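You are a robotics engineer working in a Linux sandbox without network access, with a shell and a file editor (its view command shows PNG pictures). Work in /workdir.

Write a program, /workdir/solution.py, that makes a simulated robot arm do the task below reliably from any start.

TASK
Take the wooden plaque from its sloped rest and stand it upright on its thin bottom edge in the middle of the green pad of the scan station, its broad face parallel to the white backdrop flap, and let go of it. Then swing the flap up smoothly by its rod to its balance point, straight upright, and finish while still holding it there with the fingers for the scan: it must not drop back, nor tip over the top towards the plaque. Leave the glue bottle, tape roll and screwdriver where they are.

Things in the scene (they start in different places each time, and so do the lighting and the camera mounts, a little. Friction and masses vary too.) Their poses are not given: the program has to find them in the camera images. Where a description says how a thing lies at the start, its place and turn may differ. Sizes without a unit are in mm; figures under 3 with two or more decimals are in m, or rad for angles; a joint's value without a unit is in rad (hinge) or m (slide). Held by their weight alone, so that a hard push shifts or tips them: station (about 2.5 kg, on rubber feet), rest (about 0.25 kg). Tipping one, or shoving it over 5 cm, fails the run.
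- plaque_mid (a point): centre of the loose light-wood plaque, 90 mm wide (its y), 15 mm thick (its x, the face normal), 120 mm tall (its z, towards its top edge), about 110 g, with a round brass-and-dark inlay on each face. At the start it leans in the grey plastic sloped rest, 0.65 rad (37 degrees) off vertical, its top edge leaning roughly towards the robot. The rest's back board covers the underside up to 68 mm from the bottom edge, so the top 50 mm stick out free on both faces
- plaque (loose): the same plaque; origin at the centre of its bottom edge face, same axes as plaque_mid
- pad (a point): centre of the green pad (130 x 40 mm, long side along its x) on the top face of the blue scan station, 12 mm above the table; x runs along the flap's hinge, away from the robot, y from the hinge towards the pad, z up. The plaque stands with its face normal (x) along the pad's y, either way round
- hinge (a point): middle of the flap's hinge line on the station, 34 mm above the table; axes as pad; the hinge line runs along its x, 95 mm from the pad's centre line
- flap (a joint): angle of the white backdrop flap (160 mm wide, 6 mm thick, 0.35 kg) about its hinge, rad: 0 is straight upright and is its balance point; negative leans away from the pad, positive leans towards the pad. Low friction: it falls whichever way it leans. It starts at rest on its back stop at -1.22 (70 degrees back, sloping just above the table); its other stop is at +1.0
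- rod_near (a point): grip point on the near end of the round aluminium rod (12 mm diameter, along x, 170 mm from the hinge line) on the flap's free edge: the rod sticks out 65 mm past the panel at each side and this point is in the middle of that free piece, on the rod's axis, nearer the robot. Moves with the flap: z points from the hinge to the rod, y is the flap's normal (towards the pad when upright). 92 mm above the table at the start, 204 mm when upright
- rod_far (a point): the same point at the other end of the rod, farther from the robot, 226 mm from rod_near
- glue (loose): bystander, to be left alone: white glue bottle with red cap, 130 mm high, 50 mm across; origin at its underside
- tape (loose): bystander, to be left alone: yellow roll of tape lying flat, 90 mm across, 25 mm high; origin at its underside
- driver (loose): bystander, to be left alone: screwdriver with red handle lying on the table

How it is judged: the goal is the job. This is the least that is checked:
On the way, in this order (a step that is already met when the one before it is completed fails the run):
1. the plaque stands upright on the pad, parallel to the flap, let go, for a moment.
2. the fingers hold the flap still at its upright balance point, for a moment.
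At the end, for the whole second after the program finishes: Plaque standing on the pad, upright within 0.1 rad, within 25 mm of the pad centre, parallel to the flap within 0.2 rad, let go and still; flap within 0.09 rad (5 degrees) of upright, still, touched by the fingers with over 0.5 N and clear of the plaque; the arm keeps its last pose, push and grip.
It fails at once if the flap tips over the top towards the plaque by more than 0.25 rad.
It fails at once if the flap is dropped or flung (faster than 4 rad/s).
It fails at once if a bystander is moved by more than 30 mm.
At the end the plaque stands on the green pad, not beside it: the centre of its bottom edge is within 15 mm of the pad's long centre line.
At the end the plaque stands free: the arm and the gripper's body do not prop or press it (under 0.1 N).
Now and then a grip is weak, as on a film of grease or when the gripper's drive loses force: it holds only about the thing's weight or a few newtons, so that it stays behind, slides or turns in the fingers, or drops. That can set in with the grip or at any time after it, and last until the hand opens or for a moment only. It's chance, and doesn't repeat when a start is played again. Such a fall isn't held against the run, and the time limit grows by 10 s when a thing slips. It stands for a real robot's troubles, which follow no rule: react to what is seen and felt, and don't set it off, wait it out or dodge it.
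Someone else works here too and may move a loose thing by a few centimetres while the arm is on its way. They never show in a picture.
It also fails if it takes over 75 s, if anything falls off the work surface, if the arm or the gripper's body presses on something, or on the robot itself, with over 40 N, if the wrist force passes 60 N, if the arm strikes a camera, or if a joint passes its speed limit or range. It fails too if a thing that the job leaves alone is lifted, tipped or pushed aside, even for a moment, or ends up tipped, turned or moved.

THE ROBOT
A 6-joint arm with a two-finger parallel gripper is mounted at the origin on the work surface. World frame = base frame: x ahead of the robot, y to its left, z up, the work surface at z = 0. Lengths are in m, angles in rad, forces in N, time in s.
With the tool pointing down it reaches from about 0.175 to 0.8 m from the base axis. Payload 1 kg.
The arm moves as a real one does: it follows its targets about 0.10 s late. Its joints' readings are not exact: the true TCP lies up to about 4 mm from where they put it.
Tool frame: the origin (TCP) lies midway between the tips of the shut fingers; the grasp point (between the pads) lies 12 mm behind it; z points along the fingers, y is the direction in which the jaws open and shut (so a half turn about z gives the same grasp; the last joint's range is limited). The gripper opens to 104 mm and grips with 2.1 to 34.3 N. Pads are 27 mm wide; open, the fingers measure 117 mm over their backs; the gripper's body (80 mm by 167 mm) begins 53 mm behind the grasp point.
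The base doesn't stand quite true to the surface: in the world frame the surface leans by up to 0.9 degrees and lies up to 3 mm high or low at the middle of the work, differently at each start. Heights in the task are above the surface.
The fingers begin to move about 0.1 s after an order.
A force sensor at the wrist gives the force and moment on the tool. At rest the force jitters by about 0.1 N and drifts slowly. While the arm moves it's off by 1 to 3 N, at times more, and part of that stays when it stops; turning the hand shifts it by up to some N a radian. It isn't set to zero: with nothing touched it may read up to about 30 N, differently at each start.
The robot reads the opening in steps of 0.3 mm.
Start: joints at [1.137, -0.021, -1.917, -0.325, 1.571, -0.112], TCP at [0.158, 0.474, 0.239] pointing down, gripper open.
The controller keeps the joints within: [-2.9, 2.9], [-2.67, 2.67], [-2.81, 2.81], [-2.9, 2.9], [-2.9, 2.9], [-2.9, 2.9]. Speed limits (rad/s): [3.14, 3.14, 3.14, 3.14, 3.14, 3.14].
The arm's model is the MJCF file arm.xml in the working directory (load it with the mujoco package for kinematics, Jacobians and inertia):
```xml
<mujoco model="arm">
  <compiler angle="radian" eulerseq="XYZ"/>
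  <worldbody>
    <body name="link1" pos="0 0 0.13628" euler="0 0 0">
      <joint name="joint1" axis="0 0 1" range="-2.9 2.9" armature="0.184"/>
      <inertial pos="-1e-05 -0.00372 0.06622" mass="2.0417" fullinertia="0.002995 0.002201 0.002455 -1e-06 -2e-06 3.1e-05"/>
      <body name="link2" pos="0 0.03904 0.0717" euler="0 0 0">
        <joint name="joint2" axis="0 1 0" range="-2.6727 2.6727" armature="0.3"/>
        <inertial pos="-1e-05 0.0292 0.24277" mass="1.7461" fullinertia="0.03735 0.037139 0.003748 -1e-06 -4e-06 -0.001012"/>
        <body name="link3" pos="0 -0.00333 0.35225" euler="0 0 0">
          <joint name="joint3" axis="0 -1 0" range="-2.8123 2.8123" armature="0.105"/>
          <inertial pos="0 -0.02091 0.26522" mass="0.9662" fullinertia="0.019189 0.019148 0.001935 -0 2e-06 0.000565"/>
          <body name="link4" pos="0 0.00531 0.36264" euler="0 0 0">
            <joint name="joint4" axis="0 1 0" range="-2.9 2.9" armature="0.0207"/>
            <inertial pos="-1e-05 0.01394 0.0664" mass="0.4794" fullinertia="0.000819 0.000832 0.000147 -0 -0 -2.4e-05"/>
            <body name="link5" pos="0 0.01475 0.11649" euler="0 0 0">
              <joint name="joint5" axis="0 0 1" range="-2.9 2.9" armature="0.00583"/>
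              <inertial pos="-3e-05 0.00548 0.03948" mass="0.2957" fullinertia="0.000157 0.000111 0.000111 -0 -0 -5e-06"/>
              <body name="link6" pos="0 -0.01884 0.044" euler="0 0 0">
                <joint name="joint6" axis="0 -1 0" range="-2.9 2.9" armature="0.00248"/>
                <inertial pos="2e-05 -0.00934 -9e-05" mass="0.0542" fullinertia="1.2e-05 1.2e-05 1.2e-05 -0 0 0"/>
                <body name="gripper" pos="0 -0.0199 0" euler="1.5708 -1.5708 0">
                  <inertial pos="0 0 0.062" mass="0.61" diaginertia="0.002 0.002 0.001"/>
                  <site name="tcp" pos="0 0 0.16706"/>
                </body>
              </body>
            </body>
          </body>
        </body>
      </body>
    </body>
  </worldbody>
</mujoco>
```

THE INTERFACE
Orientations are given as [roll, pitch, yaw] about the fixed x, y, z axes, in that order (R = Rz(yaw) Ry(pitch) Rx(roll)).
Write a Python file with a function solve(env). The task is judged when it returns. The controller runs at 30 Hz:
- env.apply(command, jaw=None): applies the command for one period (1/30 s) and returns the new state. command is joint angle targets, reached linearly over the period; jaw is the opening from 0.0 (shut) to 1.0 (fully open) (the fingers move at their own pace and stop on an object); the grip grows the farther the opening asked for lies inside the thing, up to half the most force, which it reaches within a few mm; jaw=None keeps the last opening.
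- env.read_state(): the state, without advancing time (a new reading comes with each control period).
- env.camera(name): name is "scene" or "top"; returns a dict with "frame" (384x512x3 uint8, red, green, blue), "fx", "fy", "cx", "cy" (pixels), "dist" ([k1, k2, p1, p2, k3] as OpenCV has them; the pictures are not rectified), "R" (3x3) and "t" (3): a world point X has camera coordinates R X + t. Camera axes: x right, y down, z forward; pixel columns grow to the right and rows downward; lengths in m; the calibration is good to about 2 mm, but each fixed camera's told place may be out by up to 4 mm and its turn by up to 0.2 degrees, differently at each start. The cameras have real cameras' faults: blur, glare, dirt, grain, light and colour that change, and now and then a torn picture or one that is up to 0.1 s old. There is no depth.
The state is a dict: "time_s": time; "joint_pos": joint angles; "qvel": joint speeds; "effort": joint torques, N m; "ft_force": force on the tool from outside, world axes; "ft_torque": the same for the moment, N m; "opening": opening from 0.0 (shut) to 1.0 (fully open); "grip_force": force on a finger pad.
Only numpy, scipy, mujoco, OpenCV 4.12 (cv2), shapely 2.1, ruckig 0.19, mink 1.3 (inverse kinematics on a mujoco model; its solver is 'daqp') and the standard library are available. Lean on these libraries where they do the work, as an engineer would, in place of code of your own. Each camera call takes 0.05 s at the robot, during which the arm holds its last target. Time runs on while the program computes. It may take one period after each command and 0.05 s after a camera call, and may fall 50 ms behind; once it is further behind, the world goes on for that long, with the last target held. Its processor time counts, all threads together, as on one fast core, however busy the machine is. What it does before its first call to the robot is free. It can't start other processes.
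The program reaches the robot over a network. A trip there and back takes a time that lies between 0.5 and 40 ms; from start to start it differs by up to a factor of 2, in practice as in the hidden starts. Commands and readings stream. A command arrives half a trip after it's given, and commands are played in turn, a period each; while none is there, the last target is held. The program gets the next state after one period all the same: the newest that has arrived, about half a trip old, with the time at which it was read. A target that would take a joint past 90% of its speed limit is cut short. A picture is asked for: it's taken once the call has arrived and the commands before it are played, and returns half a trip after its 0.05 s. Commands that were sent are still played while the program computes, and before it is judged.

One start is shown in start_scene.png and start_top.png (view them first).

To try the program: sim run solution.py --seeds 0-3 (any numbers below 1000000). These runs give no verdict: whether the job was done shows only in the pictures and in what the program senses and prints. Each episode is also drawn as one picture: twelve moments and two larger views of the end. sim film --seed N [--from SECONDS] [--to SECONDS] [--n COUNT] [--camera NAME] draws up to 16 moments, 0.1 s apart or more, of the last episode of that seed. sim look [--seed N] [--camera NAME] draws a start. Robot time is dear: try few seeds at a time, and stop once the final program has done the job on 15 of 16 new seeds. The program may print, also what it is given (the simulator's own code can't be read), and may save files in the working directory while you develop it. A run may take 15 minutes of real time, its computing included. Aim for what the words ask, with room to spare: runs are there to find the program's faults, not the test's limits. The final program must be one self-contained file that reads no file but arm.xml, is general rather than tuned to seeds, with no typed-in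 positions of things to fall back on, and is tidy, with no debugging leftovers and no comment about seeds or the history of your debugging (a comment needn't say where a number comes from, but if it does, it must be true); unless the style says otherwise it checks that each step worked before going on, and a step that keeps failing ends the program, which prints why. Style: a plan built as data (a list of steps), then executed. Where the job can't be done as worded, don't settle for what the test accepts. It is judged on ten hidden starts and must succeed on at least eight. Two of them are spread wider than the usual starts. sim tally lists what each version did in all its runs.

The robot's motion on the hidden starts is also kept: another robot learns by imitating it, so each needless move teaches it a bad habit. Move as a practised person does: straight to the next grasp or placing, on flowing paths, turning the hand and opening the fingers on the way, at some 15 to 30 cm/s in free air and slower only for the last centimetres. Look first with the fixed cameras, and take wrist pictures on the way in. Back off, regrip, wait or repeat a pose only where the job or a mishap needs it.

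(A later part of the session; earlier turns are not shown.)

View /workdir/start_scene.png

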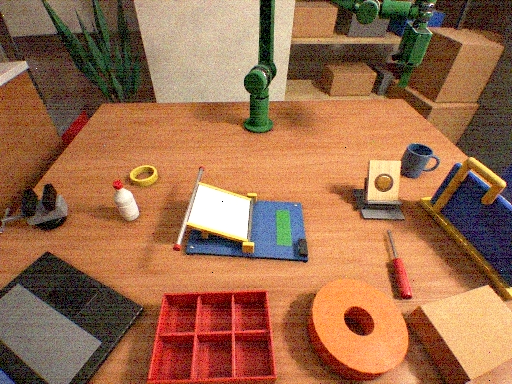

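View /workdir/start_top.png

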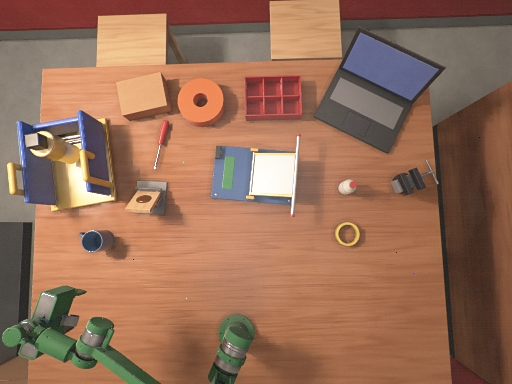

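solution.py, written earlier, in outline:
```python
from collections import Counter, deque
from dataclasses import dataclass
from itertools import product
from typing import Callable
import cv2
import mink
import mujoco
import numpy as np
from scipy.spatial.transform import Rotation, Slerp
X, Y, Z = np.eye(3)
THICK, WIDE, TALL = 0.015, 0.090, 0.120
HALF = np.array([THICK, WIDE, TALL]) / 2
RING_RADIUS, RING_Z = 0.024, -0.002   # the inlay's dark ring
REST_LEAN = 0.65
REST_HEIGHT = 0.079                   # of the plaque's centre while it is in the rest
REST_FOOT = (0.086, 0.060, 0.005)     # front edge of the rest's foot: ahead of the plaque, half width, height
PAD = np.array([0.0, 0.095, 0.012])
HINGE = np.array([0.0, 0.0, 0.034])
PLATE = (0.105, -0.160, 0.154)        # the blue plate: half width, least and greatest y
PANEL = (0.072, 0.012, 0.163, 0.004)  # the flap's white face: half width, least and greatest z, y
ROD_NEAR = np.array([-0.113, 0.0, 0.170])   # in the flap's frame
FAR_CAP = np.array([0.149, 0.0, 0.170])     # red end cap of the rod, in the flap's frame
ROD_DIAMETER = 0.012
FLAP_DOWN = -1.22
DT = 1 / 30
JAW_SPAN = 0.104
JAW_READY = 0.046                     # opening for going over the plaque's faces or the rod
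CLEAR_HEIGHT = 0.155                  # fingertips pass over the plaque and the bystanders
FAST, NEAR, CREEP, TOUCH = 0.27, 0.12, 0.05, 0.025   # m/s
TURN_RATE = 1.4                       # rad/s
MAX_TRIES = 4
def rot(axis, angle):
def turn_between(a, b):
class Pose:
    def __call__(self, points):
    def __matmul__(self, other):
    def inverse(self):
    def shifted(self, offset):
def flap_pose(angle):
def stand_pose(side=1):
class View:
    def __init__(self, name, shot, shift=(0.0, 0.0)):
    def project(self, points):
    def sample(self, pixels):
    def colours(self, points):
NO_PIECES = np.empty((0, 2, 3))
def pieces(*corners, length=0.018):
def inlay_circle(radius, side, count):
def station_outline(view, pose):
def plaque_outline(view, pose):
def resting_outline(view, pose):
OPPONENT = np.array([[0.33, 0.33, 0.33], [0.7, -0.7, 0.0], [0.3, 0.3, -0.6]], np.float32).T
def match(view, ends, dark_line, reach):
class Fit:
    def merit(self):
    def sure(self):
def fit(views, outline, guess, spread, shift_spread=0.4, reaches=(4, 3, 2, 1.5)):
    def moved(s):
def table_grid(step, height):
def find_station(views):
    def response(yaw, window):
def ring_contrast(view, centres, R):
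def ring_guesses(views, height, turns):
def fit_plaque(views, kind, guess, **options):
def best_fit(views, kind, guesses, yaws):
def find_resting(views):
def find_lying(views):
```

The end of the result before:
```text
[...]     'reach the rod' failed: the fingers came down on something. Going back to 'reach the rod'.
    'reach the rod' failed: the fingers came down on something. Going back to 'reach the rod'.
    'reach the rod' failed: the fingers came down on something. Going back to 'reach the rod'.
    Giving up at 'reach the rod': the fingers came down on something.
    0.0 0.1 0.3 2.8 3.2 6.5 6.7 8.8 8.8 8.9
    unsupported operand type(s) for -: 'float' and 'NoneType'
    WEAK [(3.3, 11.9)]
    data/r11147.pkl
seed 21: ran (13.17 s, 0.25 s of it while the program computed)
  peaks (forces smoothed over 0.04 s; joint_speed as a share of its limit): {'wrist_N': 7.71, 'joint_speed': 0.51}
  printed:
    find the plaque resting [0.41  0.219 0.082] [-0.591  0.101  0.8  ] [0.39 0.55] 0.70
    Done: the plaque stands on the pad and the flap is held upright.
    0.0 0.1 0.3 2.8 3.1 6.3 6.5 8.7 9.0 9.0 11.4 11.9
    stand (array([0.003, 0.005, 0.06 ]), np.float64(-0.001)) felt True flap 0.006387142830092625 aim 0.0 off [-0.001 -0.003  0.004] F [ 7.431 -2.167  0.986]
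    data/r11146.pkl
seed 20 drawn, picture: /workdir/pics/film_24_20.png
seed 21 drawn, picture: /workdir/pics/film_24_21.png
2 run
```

```bash
cd /workdir; cat > dev/log.py <<'E'
import pickle,sys,numpy as np
np.set_printoptions(precision=1,suppress=True,linewidth=200,floatmode='fixed')
L=pickle.load(open(sys.argv[1],'rb'))[0];f0=L[0]['ft_force'];a,b,k=map(float,sys.argv[2:5])
for i,s in enumerate(L):
    if a<s['time_s']<b and i%k==0: print('%5.2f %-8s'%(s['time_s'],s['tag'][:8]),s['cmd']*1e3,(s['at']-s['cmd'])*1e3,'F',s['ft_force']-f0,'jaw %.1f %.1f %.1f'%(s['jaw']*104,s['opening']*104,s['grip_force']))
E
python dev/log.py data/r11147.pkl 2.3 9.5 3; sim film --seed 20 --from 2.6 --to 9 --n 16
```

View /workdir/pics/film_24_20.png

```text
 2.40 reach th [409.1 251.5 108.8] [-5.9 -2.3  9.5] F [-5.2 -2.2 -2.2] jaw 46.0 46.0 0.0
 2.50 reach th [415.7 254.0  99.5] [-5.8 -2.3  9.4] F [-5.0 -2.7 -2.4] jaw 46.0 46.0 0.0
 2.60 reach th [420.8 256.0  92.3] [-4.6 -1.9  7.5] F [-4.9 -2.9 -2.5] jaw 46.0 46.0 0.0
 2.70 reach th [423.2 256.9  88.9] [-2.3 -1.0  4.1] F [-4.4 -2.4 -2.5] jaw 46.0 46.0 0.0
 2.80 reach th [423.7 257.1  88.3] [-0.5 -0.3  1.5] F [-4.6 -2.2 -2.4] jaw 46.0 46.0 0.0
 3.01 grip the [423.7 257.1  88.3] [ 0.1 -0.0  0.3] F [-4.7 -2.7 -2.4] jaw 0.0 34.4 0.0
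 3.11 grip the [423.7 257.1  88.3] [2.0 0.6 3.6] F [-4.2 -3.1  3.7] jaw 0.0 14.8 17.2
 3.21 carry it [425.7 257.7  91.9] [ 0.0 -0.0 -0.0] F [-6.0 -3.9  4.5] jaw 0.0 14.8 17.2
 3.31 carry it [425.0 257.5  92.8] [ 0.9  0.3 -1.1] F [-3.8 -2.5 -1.7] jaw 0.0 15.1 9.2
 3.41 carry it [422.1 256.3  96.9] [ 3.0  1.1 -4.0] F [-3.6 -2.4 -2.7] jaw 0.0 15.1 8.4
 3.51 carry it [416.4 254.1 105.4] [ 5.2  1.6 -8.3] F [-4.1 -2.4 -4.2] jaw 0.0 14.8 17.1
 3.61 carry it [409.0 251.3 118.1] [  6.8   2.1 -12.3] F [-4.2 -3.0 -4.0] jaw 0.0 14.8 17.1
 3.71 carry it [400.8 248.1 134.1] [  7.5   2.3 -15.7] F [-4.3 -2.7 -4.0] jaw 0.0 14.8 17.1
 3.81 carry it [392.4 244.6 151.4] [  7.8   2.7 -16.9] F [-4.7 -3.0 -3.7] jaw 0.0 14.8 17.1
 3.91 carry it [386.6 239.2 165.7] [  5.6   4.5 -14.2] F [-4.6 -3.0 -3.3] jaw 0.0 14.8 17.1
 4.01 carry it [386.8 229.6 172.7] [-0.3  9.7 -7.8] F [-4.5 -2.0 -3.1] jaw 0.0 14.8 17.1
 4.11 carry it [392.3 216.3 173.5] [-5.8 13.9 -2.2] F [-4.6 -1.5 -2.4] jaw 0.0 14.8 17.1
 4.21 carry it [399.3 201.9 172.3] [-8.6 14.8 -1.5] F [-3.3 -1.8 -3.0] jaw 0.0 14.8 17.1
 4.31 carry it [406.4 187.4 171.1] [-9.0 15.0 -1.5] F [-3.3 -0.5 -3.1] jaw 0.0 14.8 17.1
 4.41 carry it [413.5 173.0 169.9] [-9.0 15.0 -1.6] F [-1.7  0.0 -2.5] jaw 0.0 14.8 17.1
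 4.51 carry it [420.6 158.5 168.7] [-8.9 15.0 -1.6] F [-0.5  0.4 -1.3] jaw 0.0 14.8 17.1
 4.61 carry it [427.6 144.1 167.5] [-8.9 15.0 -1.7] F [ 0.6  0.7 -1.9] jaw 0.0 14.8 17.1
 4.71 carry it [434.7 129.6 166.2] [-8.8 14.9 -1.7] F [ 1.0  0.5 -1.1] jaw 0.0 14.8 17.1
 4.81 carry it [441.8 115.2 165.0] [-8.8 14.9 -1.7] F [ 1.6  0.6 -1.4] jaw 0.0 14.8 17.1
 4.91 carry it [448.9 100.7 163.8] [-8.6 15.0 -0.7] F [ 2.2  0.6 -1.1] jaw 0.0 14.8 17.1
 5.01 carry it [456.0  86.2 162.6] [-8.5 15.1 -0.5] F [ 3.3  0.5 -0.9] jaw 0.0 14.8 17.1
 5.11 carry it [463.0  71.8 161.4] [-8.5 15.2 -0.4] F [ 4.5  0.2 -1.5] jaw 0.0 14.8 17.1
 5.21 carry it [470.1  57.3 160.2] [-8.5 15.3 -0.4] F [ 4.6 -1.0 -0.2] jaw 0.0 14.8 17.1
 5.31 carry it [477.8  41.7 158.9] [-8.9 16.3 -0.2] F [ 6.1 -2.1 -0.2] jaw 0.0 14.8 17.1
 5.41 carry it [486.6  23.6 156.9] [-9.8 19.0  0.6] F [ 6.1 -2.2 -1.1] jaw 0.0 14.8 17.1
 5.51 carry it [494.5   7.5 152.4] [-8.7 16.7  3.1] F [ 6.6 -2.7 -0.6] jaw 0.0 14.8 17.1
 5.61 carry it [498.5  -0.6 143.8] [-5.4  7.8  6.8] F [ 6.8 -2.6 -0.2] jaw 0.0 14.8 17.1
 5.71 carry it [499.2  -2.1 132.4] [-1.9  1.8  9.8] F [ 6.0 -2.7 -1.5] jaw 0.0 14.8 17.1
 5.81 carry it [499.2  -2.1 120.5] [ 0.2 -0.0 11.6] F [ 7.0 -2.8 -1.2] jaw 0.0 14.8 17.1
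 5.91 carry it [499.2  -2.1 110.2] [ 0.1 -0.1 10.0] F [ 7.1 -2.6 -1.0] jaw 0.0 14.8 17.1
 6.01 carry it [499.2  -2.1 103.6] [-0.0 -0.1  6.7] F [ 6.5 -2.7 -1.3] jaw 0.0 14.8 17.1
 6.11 carry it [499.2  -2.1 100.1] [-0.1  0.0  3.7] F [ 6.8 -2.2 -1.3] jaw 0.0 14.8 17.1
 6.21 carry it [499.2  -2.1  97.6] [0.1 0.0 2.7] F [ 6.9 -2.7 -0.5] jaw 0.0 14.8 17.1
 6.31 carry it [499.2  -2.1  95.1] [0.2 0.0 2.6] F [ 6.5 -2.6 -0.5] jaw 0.0 14.8 17.1
 6.41 carry it [499.2  -2.1  92.6] [0.2 0.0 2.5] F [ 6.9 -2.4 -0.7] jaw 0.0 14.8 17.1
 6.51 carry it [499.2  -2.1  90.1] [ 0.8 -0.1  3.3] F [ 6.3 -2.8  2.7] jaw 0.0 14.8 17.1
 6.61 let go   [500.1  -2.2  93.3] [ 0.6 -0.1 -0.1] F [ 6.7 -3.1  3.5] jaw 46.0 14.8 17.1
 6.71 let go   [500.1  -2.2  93.3] [-0.4  0.1 -1.0] F [ 6.9 -2.5  0.9] jaw 46.0 32.6 0.0
 6.81 reach th [500.1  -2.2  94.1] [-0.8  0.1 -2.1] F [ 6.8 -2.4  0.1] jaw 46.0 44.5 0.0
 6.91 reach th [500.0  -2.2  99.5] [-1.3  0.1 -6.6] F [ 6.9 -2.8 -0.5] jaw 46.0 45.7 0.0
 7.01 reach th [500.0  -2.2 112.1] [ -1.2   0.1 -12.7] F [ 6.7 -2.7  0.3] jaw 46.0 46.0 0.0
 7.11 reach th [499.8  -2.4 129.1] [ -0.6   0.3 -16.4] F [ 6.5 -2.6 -0.7] jaw 46.0 46.0 0.0
 7.21 reach th [498.1  -6.4 144.2] [  1.4   4.1 -14.6] F [ 7.5 -2.4  0.2] jaw 46.0 46.0 0.0
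 7.31 reach th [492.4 -19.6 152.7] [ 5.3 14.9 -8.4] F [ 7.2 -0.0  0.0] jaw 46.0 46.0 0.0
 7.41 reach th [483.0 -41.3 154.9] [ 9.9 22.0 -1.2] F [ 7.3 -1.8  1.2] jaw 46.0 46.0 0.0
 7.51 reach th [472.4 -66.0 155.0] [11.6 24.9  1.2] F [ 6.9 -2.5  0.9] jaw 46.0 46.0 0.0
 7.61 reach th [461.7 -90.8 155.0] [11.7 25.1  1.3] F [ 7.0 -2.7 -0.5] jaw 46.0 46.0 0.0
 7.71 reach th [ 451.0 -115.6  155.0] [11.6 24.4  1.3] F [ 7.0 -2.1  0.2] jaw 46.0 46.0 0.0
 7.81 reach th [ 440.4 -140.3  155.0] [11.4 23.0  1.3] F [ 7.0 -2.2  0.0] jaw 46.0 46.0 0.0
 7.91 reach th [ 429.7 -165.1  155.0] [11.4 22.8  1.3] F [ 6.8 -2.3  0.6] jaw 46.0 46.0 0.0
 8.01 reach th [ 419.0 -189.9  155.0] [11.4 22.7  1.3] F [ 6.2 -2.3  0.7] jaw 46.0 46.0 0.0
 8.11 reach th [ 408.3 -214.7  155.0] [11.3 22.7  1.3] F [ 6.7 -2.4  0.8] jaw 46.0 46.0 0.0
 8.21 reach th [ 398.6 -237.4  153.3] [ 9.5 21.3  2.4] F [ 7.4 -2.4  0.2] jaw 46.0 46.0 0.0
 8.31 reach th [ 392.1 -252.3  145.3] [ 6.3 14.2  8.0] F [ 6.1 -3.6  0.4] jaw 46.0 46.0 0.0
 8.41 reach th [ 389.8 -257.7  129.9] [ 3.6  4.7 16.2] F [ 6.7 -3.1  1.1] jaw 46.0 46.0 0.0
 8.51 reach th [ 389.6 -258.2  112.3] [ 1.6 -0.3 18.6] F [ 6.7 -3.2 -0.2] jaw 46.0 46.0 0.0
 8.61 reach th [ 389.6 -258.2   97.6] [ 0.9 -1.0 16.1] F [ 6.8 -2.7 -0.5] jaw 46.0 46.0 0.0
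 8.71 reach th [ 389.6 -258.2   86.3] [ 1.0 -0.7 12.7] F [ 6.8 -2.8 -0.3] jaw 46.0 46.0 0.0
 8.81 reach th [ 389.6 -258.2   79.6] [ 2.4 -0.3 11.2] F [-12.4   9.4  28.1] jaw 46.0 46.0 14.1
 8.91 reach th [ 393.0 -258.9   91.0] [-0.2  0.1  0.2] F [-2.9  2.9 11.8] jaw 46.0 46.0 8.6
picture: /workdir/pics/part_0_20.png
```

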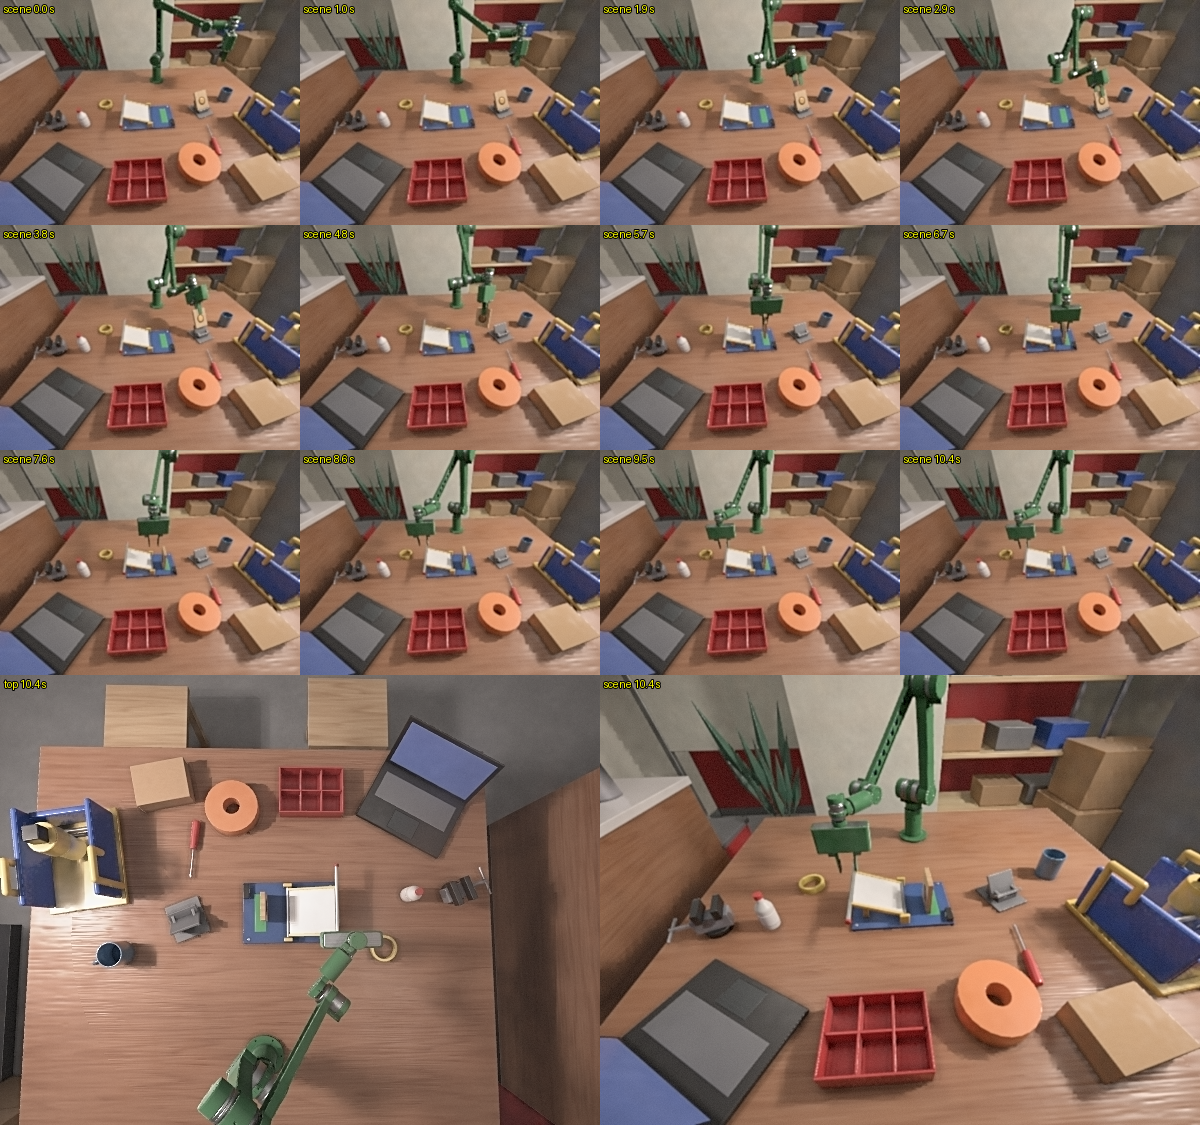

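```bash
cd /workdir; cat > dev/ov.py <<'E'
import pickle,sys
sys.path.insert(0,'/workdir')
from solution import *
def draw(v,outline,pose,w,h,z):
    c=v.project(pose.p).astype(int)
    im=cv2.resize(cv2.getRectSubPix(v.image.clip(0,255).astype(np.uint8),(2*w,2*h),(float(c[0])-.5,float(c[1])-.5)),None,fx=z,fy=z,interpolation=cv2.INTER_CUBIC)
    for e in v.project(pose(np.concatenate(outline(v,pose)))):
        e=((e-c+(w,h)+.5)*z-.5).round().astype(int); cv2.line(im,tuple(e[0].tolist()),tuple(e[1].tolist()),(255,0,255),1)
    return im
if __name__=='__main__':
  B=[]
  for i in (20,0):
    d=pickle.load(open(f'data/s{i}.pkl','rb'))
    vs=[View(n,d[n][0]) for n in('scene','top')];s=find_station(vs)
    for v in vs:v.shift=s.shifts[v.name]
    p=find_resting(vs);print(s.shifts,p.shifts,ring_guesses(vs,REST_HEIGHT,[rot(Z, yaw) @ rot(Y, -REST_LEAN) for yaw in np.linspace(-0.75, 0.75, 7)])[0].p)
    for v in vs:v.shift=p.shifts[v.name]
    B.append(np.hstack([draw(v,resting_outline,p.pose,35,40,8) for v in vs]))
  cv2.imwrite('pics/a.png',np.vstack(B)[...,::-1])
E
python dev/ov.py; python dev/log.py data/r11146.pkl 1.6 12 3
```

View /workdir/pics/a.png

```text
{'scene': array([0.02677515, 0.16321075]), 'top': array([ 0.01250614, -0.05807564])} {'scene': array([-0.17172949, -0.14113687]), 'top': array([-0.18996198, -0.38932467])} [0.4261878  0.26932343 0.063     ]
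{'scene': array([-0.21852596, -1.07127309]), 'top': array([-0.35955836, -0.90139406])} {'scene': array([-0.07488239, -1.18360104]), 'top': array([-0.18279523, -0.92278399])} [0.50518498 0.33793989 0.089     ]
 1.68 reach th [340.6 243.7 164.7] [-13.6  18.7   6.6] F [1.7 0.4 0.6] jaw 46.0 46.0 0.0
 1.78 reach th [351.6 232.0 158.5] [-9.8 12.1  6.2] F [1.7 1.2 0.9] jaw 46.0 46.0 0.0
 1.88 reach th [358.2 227.7 152.4] [-5.5  4.3  5.9] F [ 1.8 -0.3  0.8] jaw 46.0 46.0 0.0
 1.98 reach th [363.0 226.7 146.1] [-3.7  0.6  6.3] F [1.5 0.0 1.3] jaw 46.0 46.0 0.0
 2.13 reach th [368.6 225.7 138.6] [-3.9 -0.5  5.1] F [ 1.4 -0.2  1.3] jaw 46.0 46.0 0.0
 2.23 reach th [375.1 224.6 129.7] [-6.4  1.6  8.0] F [ 1.4 -0.3  1.8] jaw 46.0 46.0 0.0
 2.33 reach th [382.2 223.4 120.1] [-7.1  1.8  8.8] F [1.5 0.2 1.9] jaw 46.0 46.0 0.0
 2.43 reach th [389.0 222.2 110.9] [-6.9  1.8  8.5] F [1.0 0.6 1.4] jaw 46.0 46.0 0.0
 2.53 reach th [394.1 221.4 104.1] [-5.4  1.4  6.4] F [1.8 0.3 1.6] jaw 46.0 46.0 0.0
 2.63 reach th [396.3 221.0 101.1] [-2.3 -0.4  2.9] F [1.6 0.4 1.1] jaw 46.0 46.0 0.0
 2.73 reach th [396.6 220.9 100.6] [-0.3 -0.8  0.7] F [1.7 0.0 1.1] jaw 46.0 46.0 0.0
 2.94 grip the [396.6 220.9 100.6] [ 0.1 -0.2  0.1] F [ 1.5 -0.3  1.3] jaw 0.0 34.4 0.0
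 3.04 grip the [396.6 220.9 100.6] [-0.3  0.7  0.0] F [1.2 0.8 0.9] jaw 0.0 14.8 17.1
 3.14 carry it [396.2 221.7 100.5] [ 0.1 -0.1 -0.1] F [1.6 0.1 0.5] jaw 0.0 14.8 17.1
 3.24 carry it [395.5 221.9 101.5] [ 0.7 -0.3 -1.1] F [1.8 0.2 0.8] jaw 0.0 14.8 17.1
 3.34 carry it [392.4 222.4 105.6] [ 3.2 -0.9 -4.4] F [ 1.8 -0.3 -0.0] jaw 0.0 14.8 17.1
 3.44 carry it [386.5 223.4 114.1] [ 5.6 -1.2 -8.2] F [ 1.7  0.5 -0.7] jaw 0.0 14.8 17.1
 3.54 carry it [378.7 224.7 126.9] [  7.3  -1.3 -12.0] F [ 1.3  0.6 -0.6] jaw 0.0 14.8 17.1
 3.64 carry it [370.1 226.2 142.9] [  8.3  -1.4 -15.0] F [ 1.7 -0.0 -0.5] jaw 0.0 14.8 17.1
 3.74 carry it [361.4 227.4 160.2] [  8.5  -0.9 -16.2] F [1.5 0.3 0.2] jaw 0.0 14.8 17.1
 3.84 carry it [356.0 224.3 174.4] [  4.9   4.2 -13.3] F [ 1.2 -0.8 -0.1] jaw 0.0 14.8 17.1
 3.94 carry it [358.4 211.6 181.2] [-2.0 13.0 -6.8] F [-0.2  1.2  1.2] jaw 0.0 14.8 17.1
 4.04 carry it [367.4 190.4 181.4] [-9.1 20.5 -2.0] F [-0.1  0.2  0.8] jaw 0.0 14.8 17.1
 4.14 carry it [378.5 166.6 179.6] [-11.5  23.4  -0.1] F [ 1.6 -0.7 -0.1] jaw 0.0 14.8 17.1
 4.24 carry it [389.7 142.8 177.8] [-11.8  23.9   0.0] F [ 2.2 -0.4 -0.4] jaw 0.0 14.8 17.1
 4.34 carry it [400.9 119.0 175.9] [-11.8  23.9   0.0] F [1.3 0.3 0.5] jaw 0.0 14.8 17.1
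 4.44 carry it [412.0  95.1 174.1] [-11.8  24.0   0.2] F [ 1.5 -1.5  0.7] jaw 0.0 14.8 17.1
 4.54 carry it [423.2  71.3 172.2] [-11.5  24.1   0.9] F [ 1.7 -1.9  0.4] jaw 0.0 14.8 17.1
 4.64 carry it [434.4  47.4 170.4] [-11.5  24.2   1.0] F [ 1.0 -0.0 -1.1] jaw 0.0 14.8 17.1
 4.74 carry it [445.6  23.6 168.5] [-11.3  24.3   1.0] F [ 1.2 -1.1 -0.6] jaw 0.0 14.8 17.1
 4.84 carry it [456.7  -0.2 166.7] [-11.3  24.4   1.1] F [ 1.2 -2.4  0.1] jaw 0.0 14.8 17.1
 4.94 carry it [467.9 -24.1 164.9] [-11.1  24.5   1.1] F [ 0.5 -0.9 -0.1] jaw 0.0 14.8 17.1
 5.04 carry it [479.1 -48.0 163.0] [-11.0  24.6   1.2] F [ 0.6 -1.4 -0.1] jaw 0.0 14.8 17.1
 5.14 carry it [490.3 -72.0 161.1] [-10.9  24.1   1.5] F [ 0.9 -0.6 -0.7] jaw 0.0 14.8 17.1
 5.24 carry it [500.3 -93.3 158.0] [-10.2  19.0   2.7] F [-0.2 -4.0 -2.0] jaw 0.0 14.8 17.1
 5.34 carry it [ 506.4 -106.3  151.4] [-6.9 12.0  5.8] F [ 0.5 -3.3 -0.7] jaw 0.0 14.8 17.1
 5.44 carry it [ 508.3 -110.3  141.0] [-3.3  3.9  9.1] F [ 0.2 -1.8  0.3] jaw 0.0 14.8 17.1
 5.54 carry it [ 508.5 -110.6  129.2] [-0.4  0.1 11.6] F [ 0.0 -1.7 -0.6] jaw 0.0 14.8 17.1
 5.64 carry it [ 508.5 -110.6  117.8] [ 0.3 -0.5 11.5] F [ 0.2 -1.7 -0.8] jaw 0.0 14.8 17.1
 5.74 carry it [ 508.5 -110.6  109.3] [ 0.2 -0.4  8.9] F [ 0.7 -2.1 -1.4] jaw 0.0 14.8 17.1
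 5.84 carry it [ 508.5 -110.6  104.5] [ 0.1 -0.1  5.3] F [ 0.4 -2.6 -1.4] jaw 0.0 14.8 17.1
 5.94 carry it [ 508.5 -110.6  101.7] [ 0.1 -0.1  3.2] F [-0.1 -2.0 -1.3] jaw 0.0 14.8 17.1
 6.04 carry it [ 508.5 -110.6   99.2] [ 0.2 -0.1  2.7] F [-0.3 -2.4 -1.0] jaw 0.0 14.8 17.1
 6.14 carry it [ 508.5 -110.6   96.7] [ 0.2 -0.1  2.7] F [-0.2 -2.1 -0.6] jaw 0.0 14.8 17.1
 6.24 carry it [ 508.5 -110.6   94.2] [ 0.2 -0.1  2.6] F [-2.4 -1.9  2.3] jaw 0.0 14.8 17.1
 6.34 let go   [ 509.3 -110.9   96.8] [ 0.6 -0.2 -0.1] F [-1.0 -2.1  3.9] jaw 46.0 14.8 17.1
 6.44 let go   [ 509.3 -110.9   96.8] [-0.6  0.2 -1.1] F [-0.5 -1.9 -0.4] jaw 46.0 24.6 0.0
 6.54 reach th [ 509.3 -110.9   97.0] [-0.6  0.2 -1.4] F [ 0.3 -2.2  0.2] jaw 46.0 42.7 0.0
 6.64 reach th [ 509.3 -110.9  100.4] [-1.1  0.3 -4.8] F [-0.2 -2.1 -0.5] jaw 46.0 45.7 0.0
 6.74 reach th [ 509.3 -110.9  110.6] [ -1.3   0.4 -10.9] F [-0.3 -2.2 -0.4] jaw 46.0 46.0 0.0
 6.84 reach th [ 509.2 -111.0  126.7] [ -0.8   0.3 -15.6] F [ 0.0 -2.0 -0.4] jaw 46.0 46.0 0.0
 6.94 reach th [ 507.2 -113.7  142.4] [  1.5   2.8 -15.2] F [-0.1 -1.9 -0.4] jaw 46.0 46.0 0.0
 7.04 reach th [ 499.8 -124.0  151.9] [ 7.5 12.2 -9.3] F [1.4 0.6 0.1] jaw 46.0 46.0 0.0
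 7.14 reach th [ 486.6 -142.4  154.8] [13.7 18.6 -2.0] F [ 1.1 -0.9 -0.3] jaw 46.0 46.0 0.0
 7.24 reach th [ 471.0 -164.1  155.0] [16.4 21.5  1.1] F [ 0.9 -1.5 -0.6] jaw 46.0 46.0 0.0
 7.34 reach th [ 455.3 -186.1  155.0] [16.5 21.8  1.2] F [ 0.7 -2.5  0.2] jaw 46.0 46.0 0.0
 7.44 reach th [ 439.6 -208.0  155.0] [16.2 21.1  1.0] F [ 0.5 -2.4 -0.1] jaw 46.0 46.0 0.0
 7.54 reach th [ 423.8 -229.9  155.0] [15.5 19.5  1.1] F [ 0.4 -2.3 -0.0] jaw 46.0 46.0 0.0
 7.64 reach th [ 408.1 -251.9  155.0] [15.5 19.5  1.1] F [ 0.3 -1.7  0.4] jaw 46.0 46.0 0.0
 7.74 reach th [ 392.3 -273.8  155.0] [15.4 19.4  1.1] F [ 0.6 -1.9  0.1] jaw 46.0 46.0 0.0
 7.84 reach th [ 376.6 -295.7  155.0] [15.2 19.2  1.1] F [ 0.6 -1.7  1.0] jaw 46.0 46.0 0.0
 7.94 reach th [ 361.8 -316.3  153.8] [13.8 18.1  2.3] F [ 0.4 -1.4  0.3] jaw 46.0 46.0 0.0
 8.04 reach th [ 351.4 -330.8  147.0] [ 9.6 13.2  7.0] F [-0.7 -2.7  0.2] jaw 46.0 46.0 0.0
 8.14 reach th [ 347.2 -336.7  132.6] [ 4.9  4.4 15.4] F [-0.0 -2.0  1.0] jaw 46.0 46.0 0.0
 8.24 reach th [ 346.7 -337.4  115.5] [ 1.3 -0.7 18.3] F [ 0.9 -2.2  0.1] jaw 46.0 46.0 0.0
 8.34 reach th [ 346.7 -337.4  100.9] [ 0.3 -1.5 16.0] F [ 0.3 -2.3 -0.4] jaw 46.0 46.0 0.0
 8.44 reach th [ 346.7 -337.4   89.9] [ 0.2 -1.4 12.6] F [ 0.1 -2.4 -0.6] jaw 46.0 46.0 0.0
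 8.54 reach th [ 346.7 -337.4   83.5] [ 0.1 -1.4  8.3] F [-0.2 -2.0  0.3] jaw 46.0 46.0 0.0
 8.64 reach th [ 346.7 -337.4   81.5] [-0.0 -1.1  3.8] F [ 0.2 -2.3 -0.6] jaw 46.0 46.0 0.0
 8.74 grip the [ 346.7 -337.4   81.4] [-0.1 -1.0  1.5] F [-0.1 -2.3 -0.3] jaw 0.0 46.0 0.0
 8.94 grip the [ 346.7 -337.4   81.4] [-0.2 -0.7  0.5] F [ 0.2 -2.1  0.1] jaw 0.0 19.3 0.0
 9.04 grip the [ 346.7 -337.4   81.4] [-0.9 -3.1  1.5] F [-0.3 -7.9 -0.3] jaw 0.0 11.6 17.1
 9.14 raise th [ 345.8 -340.3   83.4] [-0.0 -0.2 -0.5] F [ 1.0 -5.4 -1.1] jaw 0.0 11.6 17.1
 9.24 raise th [ 346.1 -338.9   86.7] [-0.3 -1.4 -3.5] F [ 2.7 -6.1 -1.8] jaw 0.0 11.6 17.1
 9.34 raise th [ 346.8 -335.6   94.4] [-0.7 -3.3 -7.4] F [ 3.4 -6.7 -1.7] jaw 0.0 11.6 17.1
 9.44 raise th [ 347.8 -330.5  104.6] [-0.9 -5.1 -9.7] F [ 3.7 -6.8 -2.1] jaw 0.0 11.6 17.1
 9.54 raise th [ 349.0 -324.6  114.9] [-0.9 -6.2 -9.9] F [ 4.0 -6.1 -1.3] jaw 0.0 11.6 17.1
 9.64 raise th [ 350.4 -317.9  124.8] [-0.9 -7.0 -9.3] F [ 3.8 -6.3 -1.2] jaw 0.0 11.6 17.1
 9.74 raise th [ 351.9 -310.6  134.2] [-0.8 -7.7 -8.6] F [ 3.8 -6.3 -0.9] jaw 0.0 11.6 17.1
 9.84 raise th [ 353.5 -302.7  143.0] [-0.7 -8.5 -7.8] F [ 4.4 -6.9 -0.6] jaw 0.0 11.6 17.1
 9.94 raise th [ 355.2 -294.2  151.2] [-0.7 -9.2 -6.9] F [ 4.3 -7.1 -0.8] jaw 0.0 11.6 17.1
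10.04 raise th [ 357.1 -285.1  158.8] [-0.6 -9.8 -6.0] F [ 4.2 -6.4  0.0] jaw 0.0 11.6 17.1
10.14 raise th [ 359.1 -275.5  165.8] [ -0.5 -10.5  -5.0] F [ 3.4 -6.7 -0.0] jaw 0.0 11.6 17.1
10.24 raise th [ 361.1 -265.5  172.0] [ -0.5 -11.1  -4.0] F [ 3.2 -6.6  1.4] jaw 0.0 11.6 17.1
10.34 raise th [ 363.2 -255.1  177.6] [ -0.4 -11.5  -2.9] F [ 3.7 -6.0  2.0] jaw 0.0 11.6 17.1
10.44 raise th [ 365.4 -244.3  182.5] [ -0.3 -11.8  -2.0] F [ 4.2 -6.4  1.5] jaw 0.0 11.6 17.1
10.54 raise th [ 367.7 -233.2  186.6] [ -0.2 -12.0  -1.1] F [ 3.8 -6.3  2.9] jaw 0.0 11.6 17.1
10.64 raise th [ 370.0 -221.9  190.0] [ -0.2 -12.1  -0.4] F [ 3.8 -5.0  3.6] jaw 0.0 11.6 17.1
10.74 raise th [ 372.4 -210.4  192.7] [ -0.2 -12.0   0.2] F [ 4.3 -5.7  2.4] jaw 0.0 11.6 17.1
10.84 raise th [ 374.7 -199.0  194.5] [ -0.1 -11.7   0.9] F [ 4.3 -4.7  2.7] jaw 0.0 11.6 17.1
10.94 raise th [ 376.6 -189.6  195.4] [ 0.3 -9.4  1.5] F [ 4.6 -4.3  1.7] jaw 0.0 11.6 17.2
11.04 raise th [ 377.6 -184.8  195.8] [ 1.3 -4.6  1.6] F [ 3.9 -3.8  2.4] jaw 0.0 11.6 17.2
11.14 raise th [ 377.8 -183.7  196.1] [2.3 0.6 1.2] F [ 5.5 -2.9  1.8] jaw 0.0 11.6 17.2
11.24 raise th [ 377.8 -183.7  196.2] [2.4 1.6 1.2] F [ 7.2 -4.3  0.7] jaw 0.0 11.6 17.2
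11.34 raise th [ 377.8 -183.7  196.2] [2.4 1.7 1.2] F [ 7.5 -4.4  0.6] jaw 0.0 11.6 17.2
11.54 hold it  [ 377.8 -183.7  196.2] [2.4 1.7 1.2] F [ 7.6 -4.4  0.6] jaw 0.0 11.6 17.1
11.64 hold it  [ 377.8 -183.7  196.2] [2.4 1.7 1.2] F [ 7.5 -4.4  0.7] jaw 0.0 11.6 17.1
11.74 hold it  [ 377.8 -183.7  196.2] [2.5 1.7 1.2] F [ 7.6 -4.4  0.7] jaw 0.0 11.6 17.1
11.84 hold it  [ 377.8 -183.7  196.2] [2.4 1.7 1.2] F [ 7.5 -4.4  0.6] jaw 0.0 11.6 17.1
```

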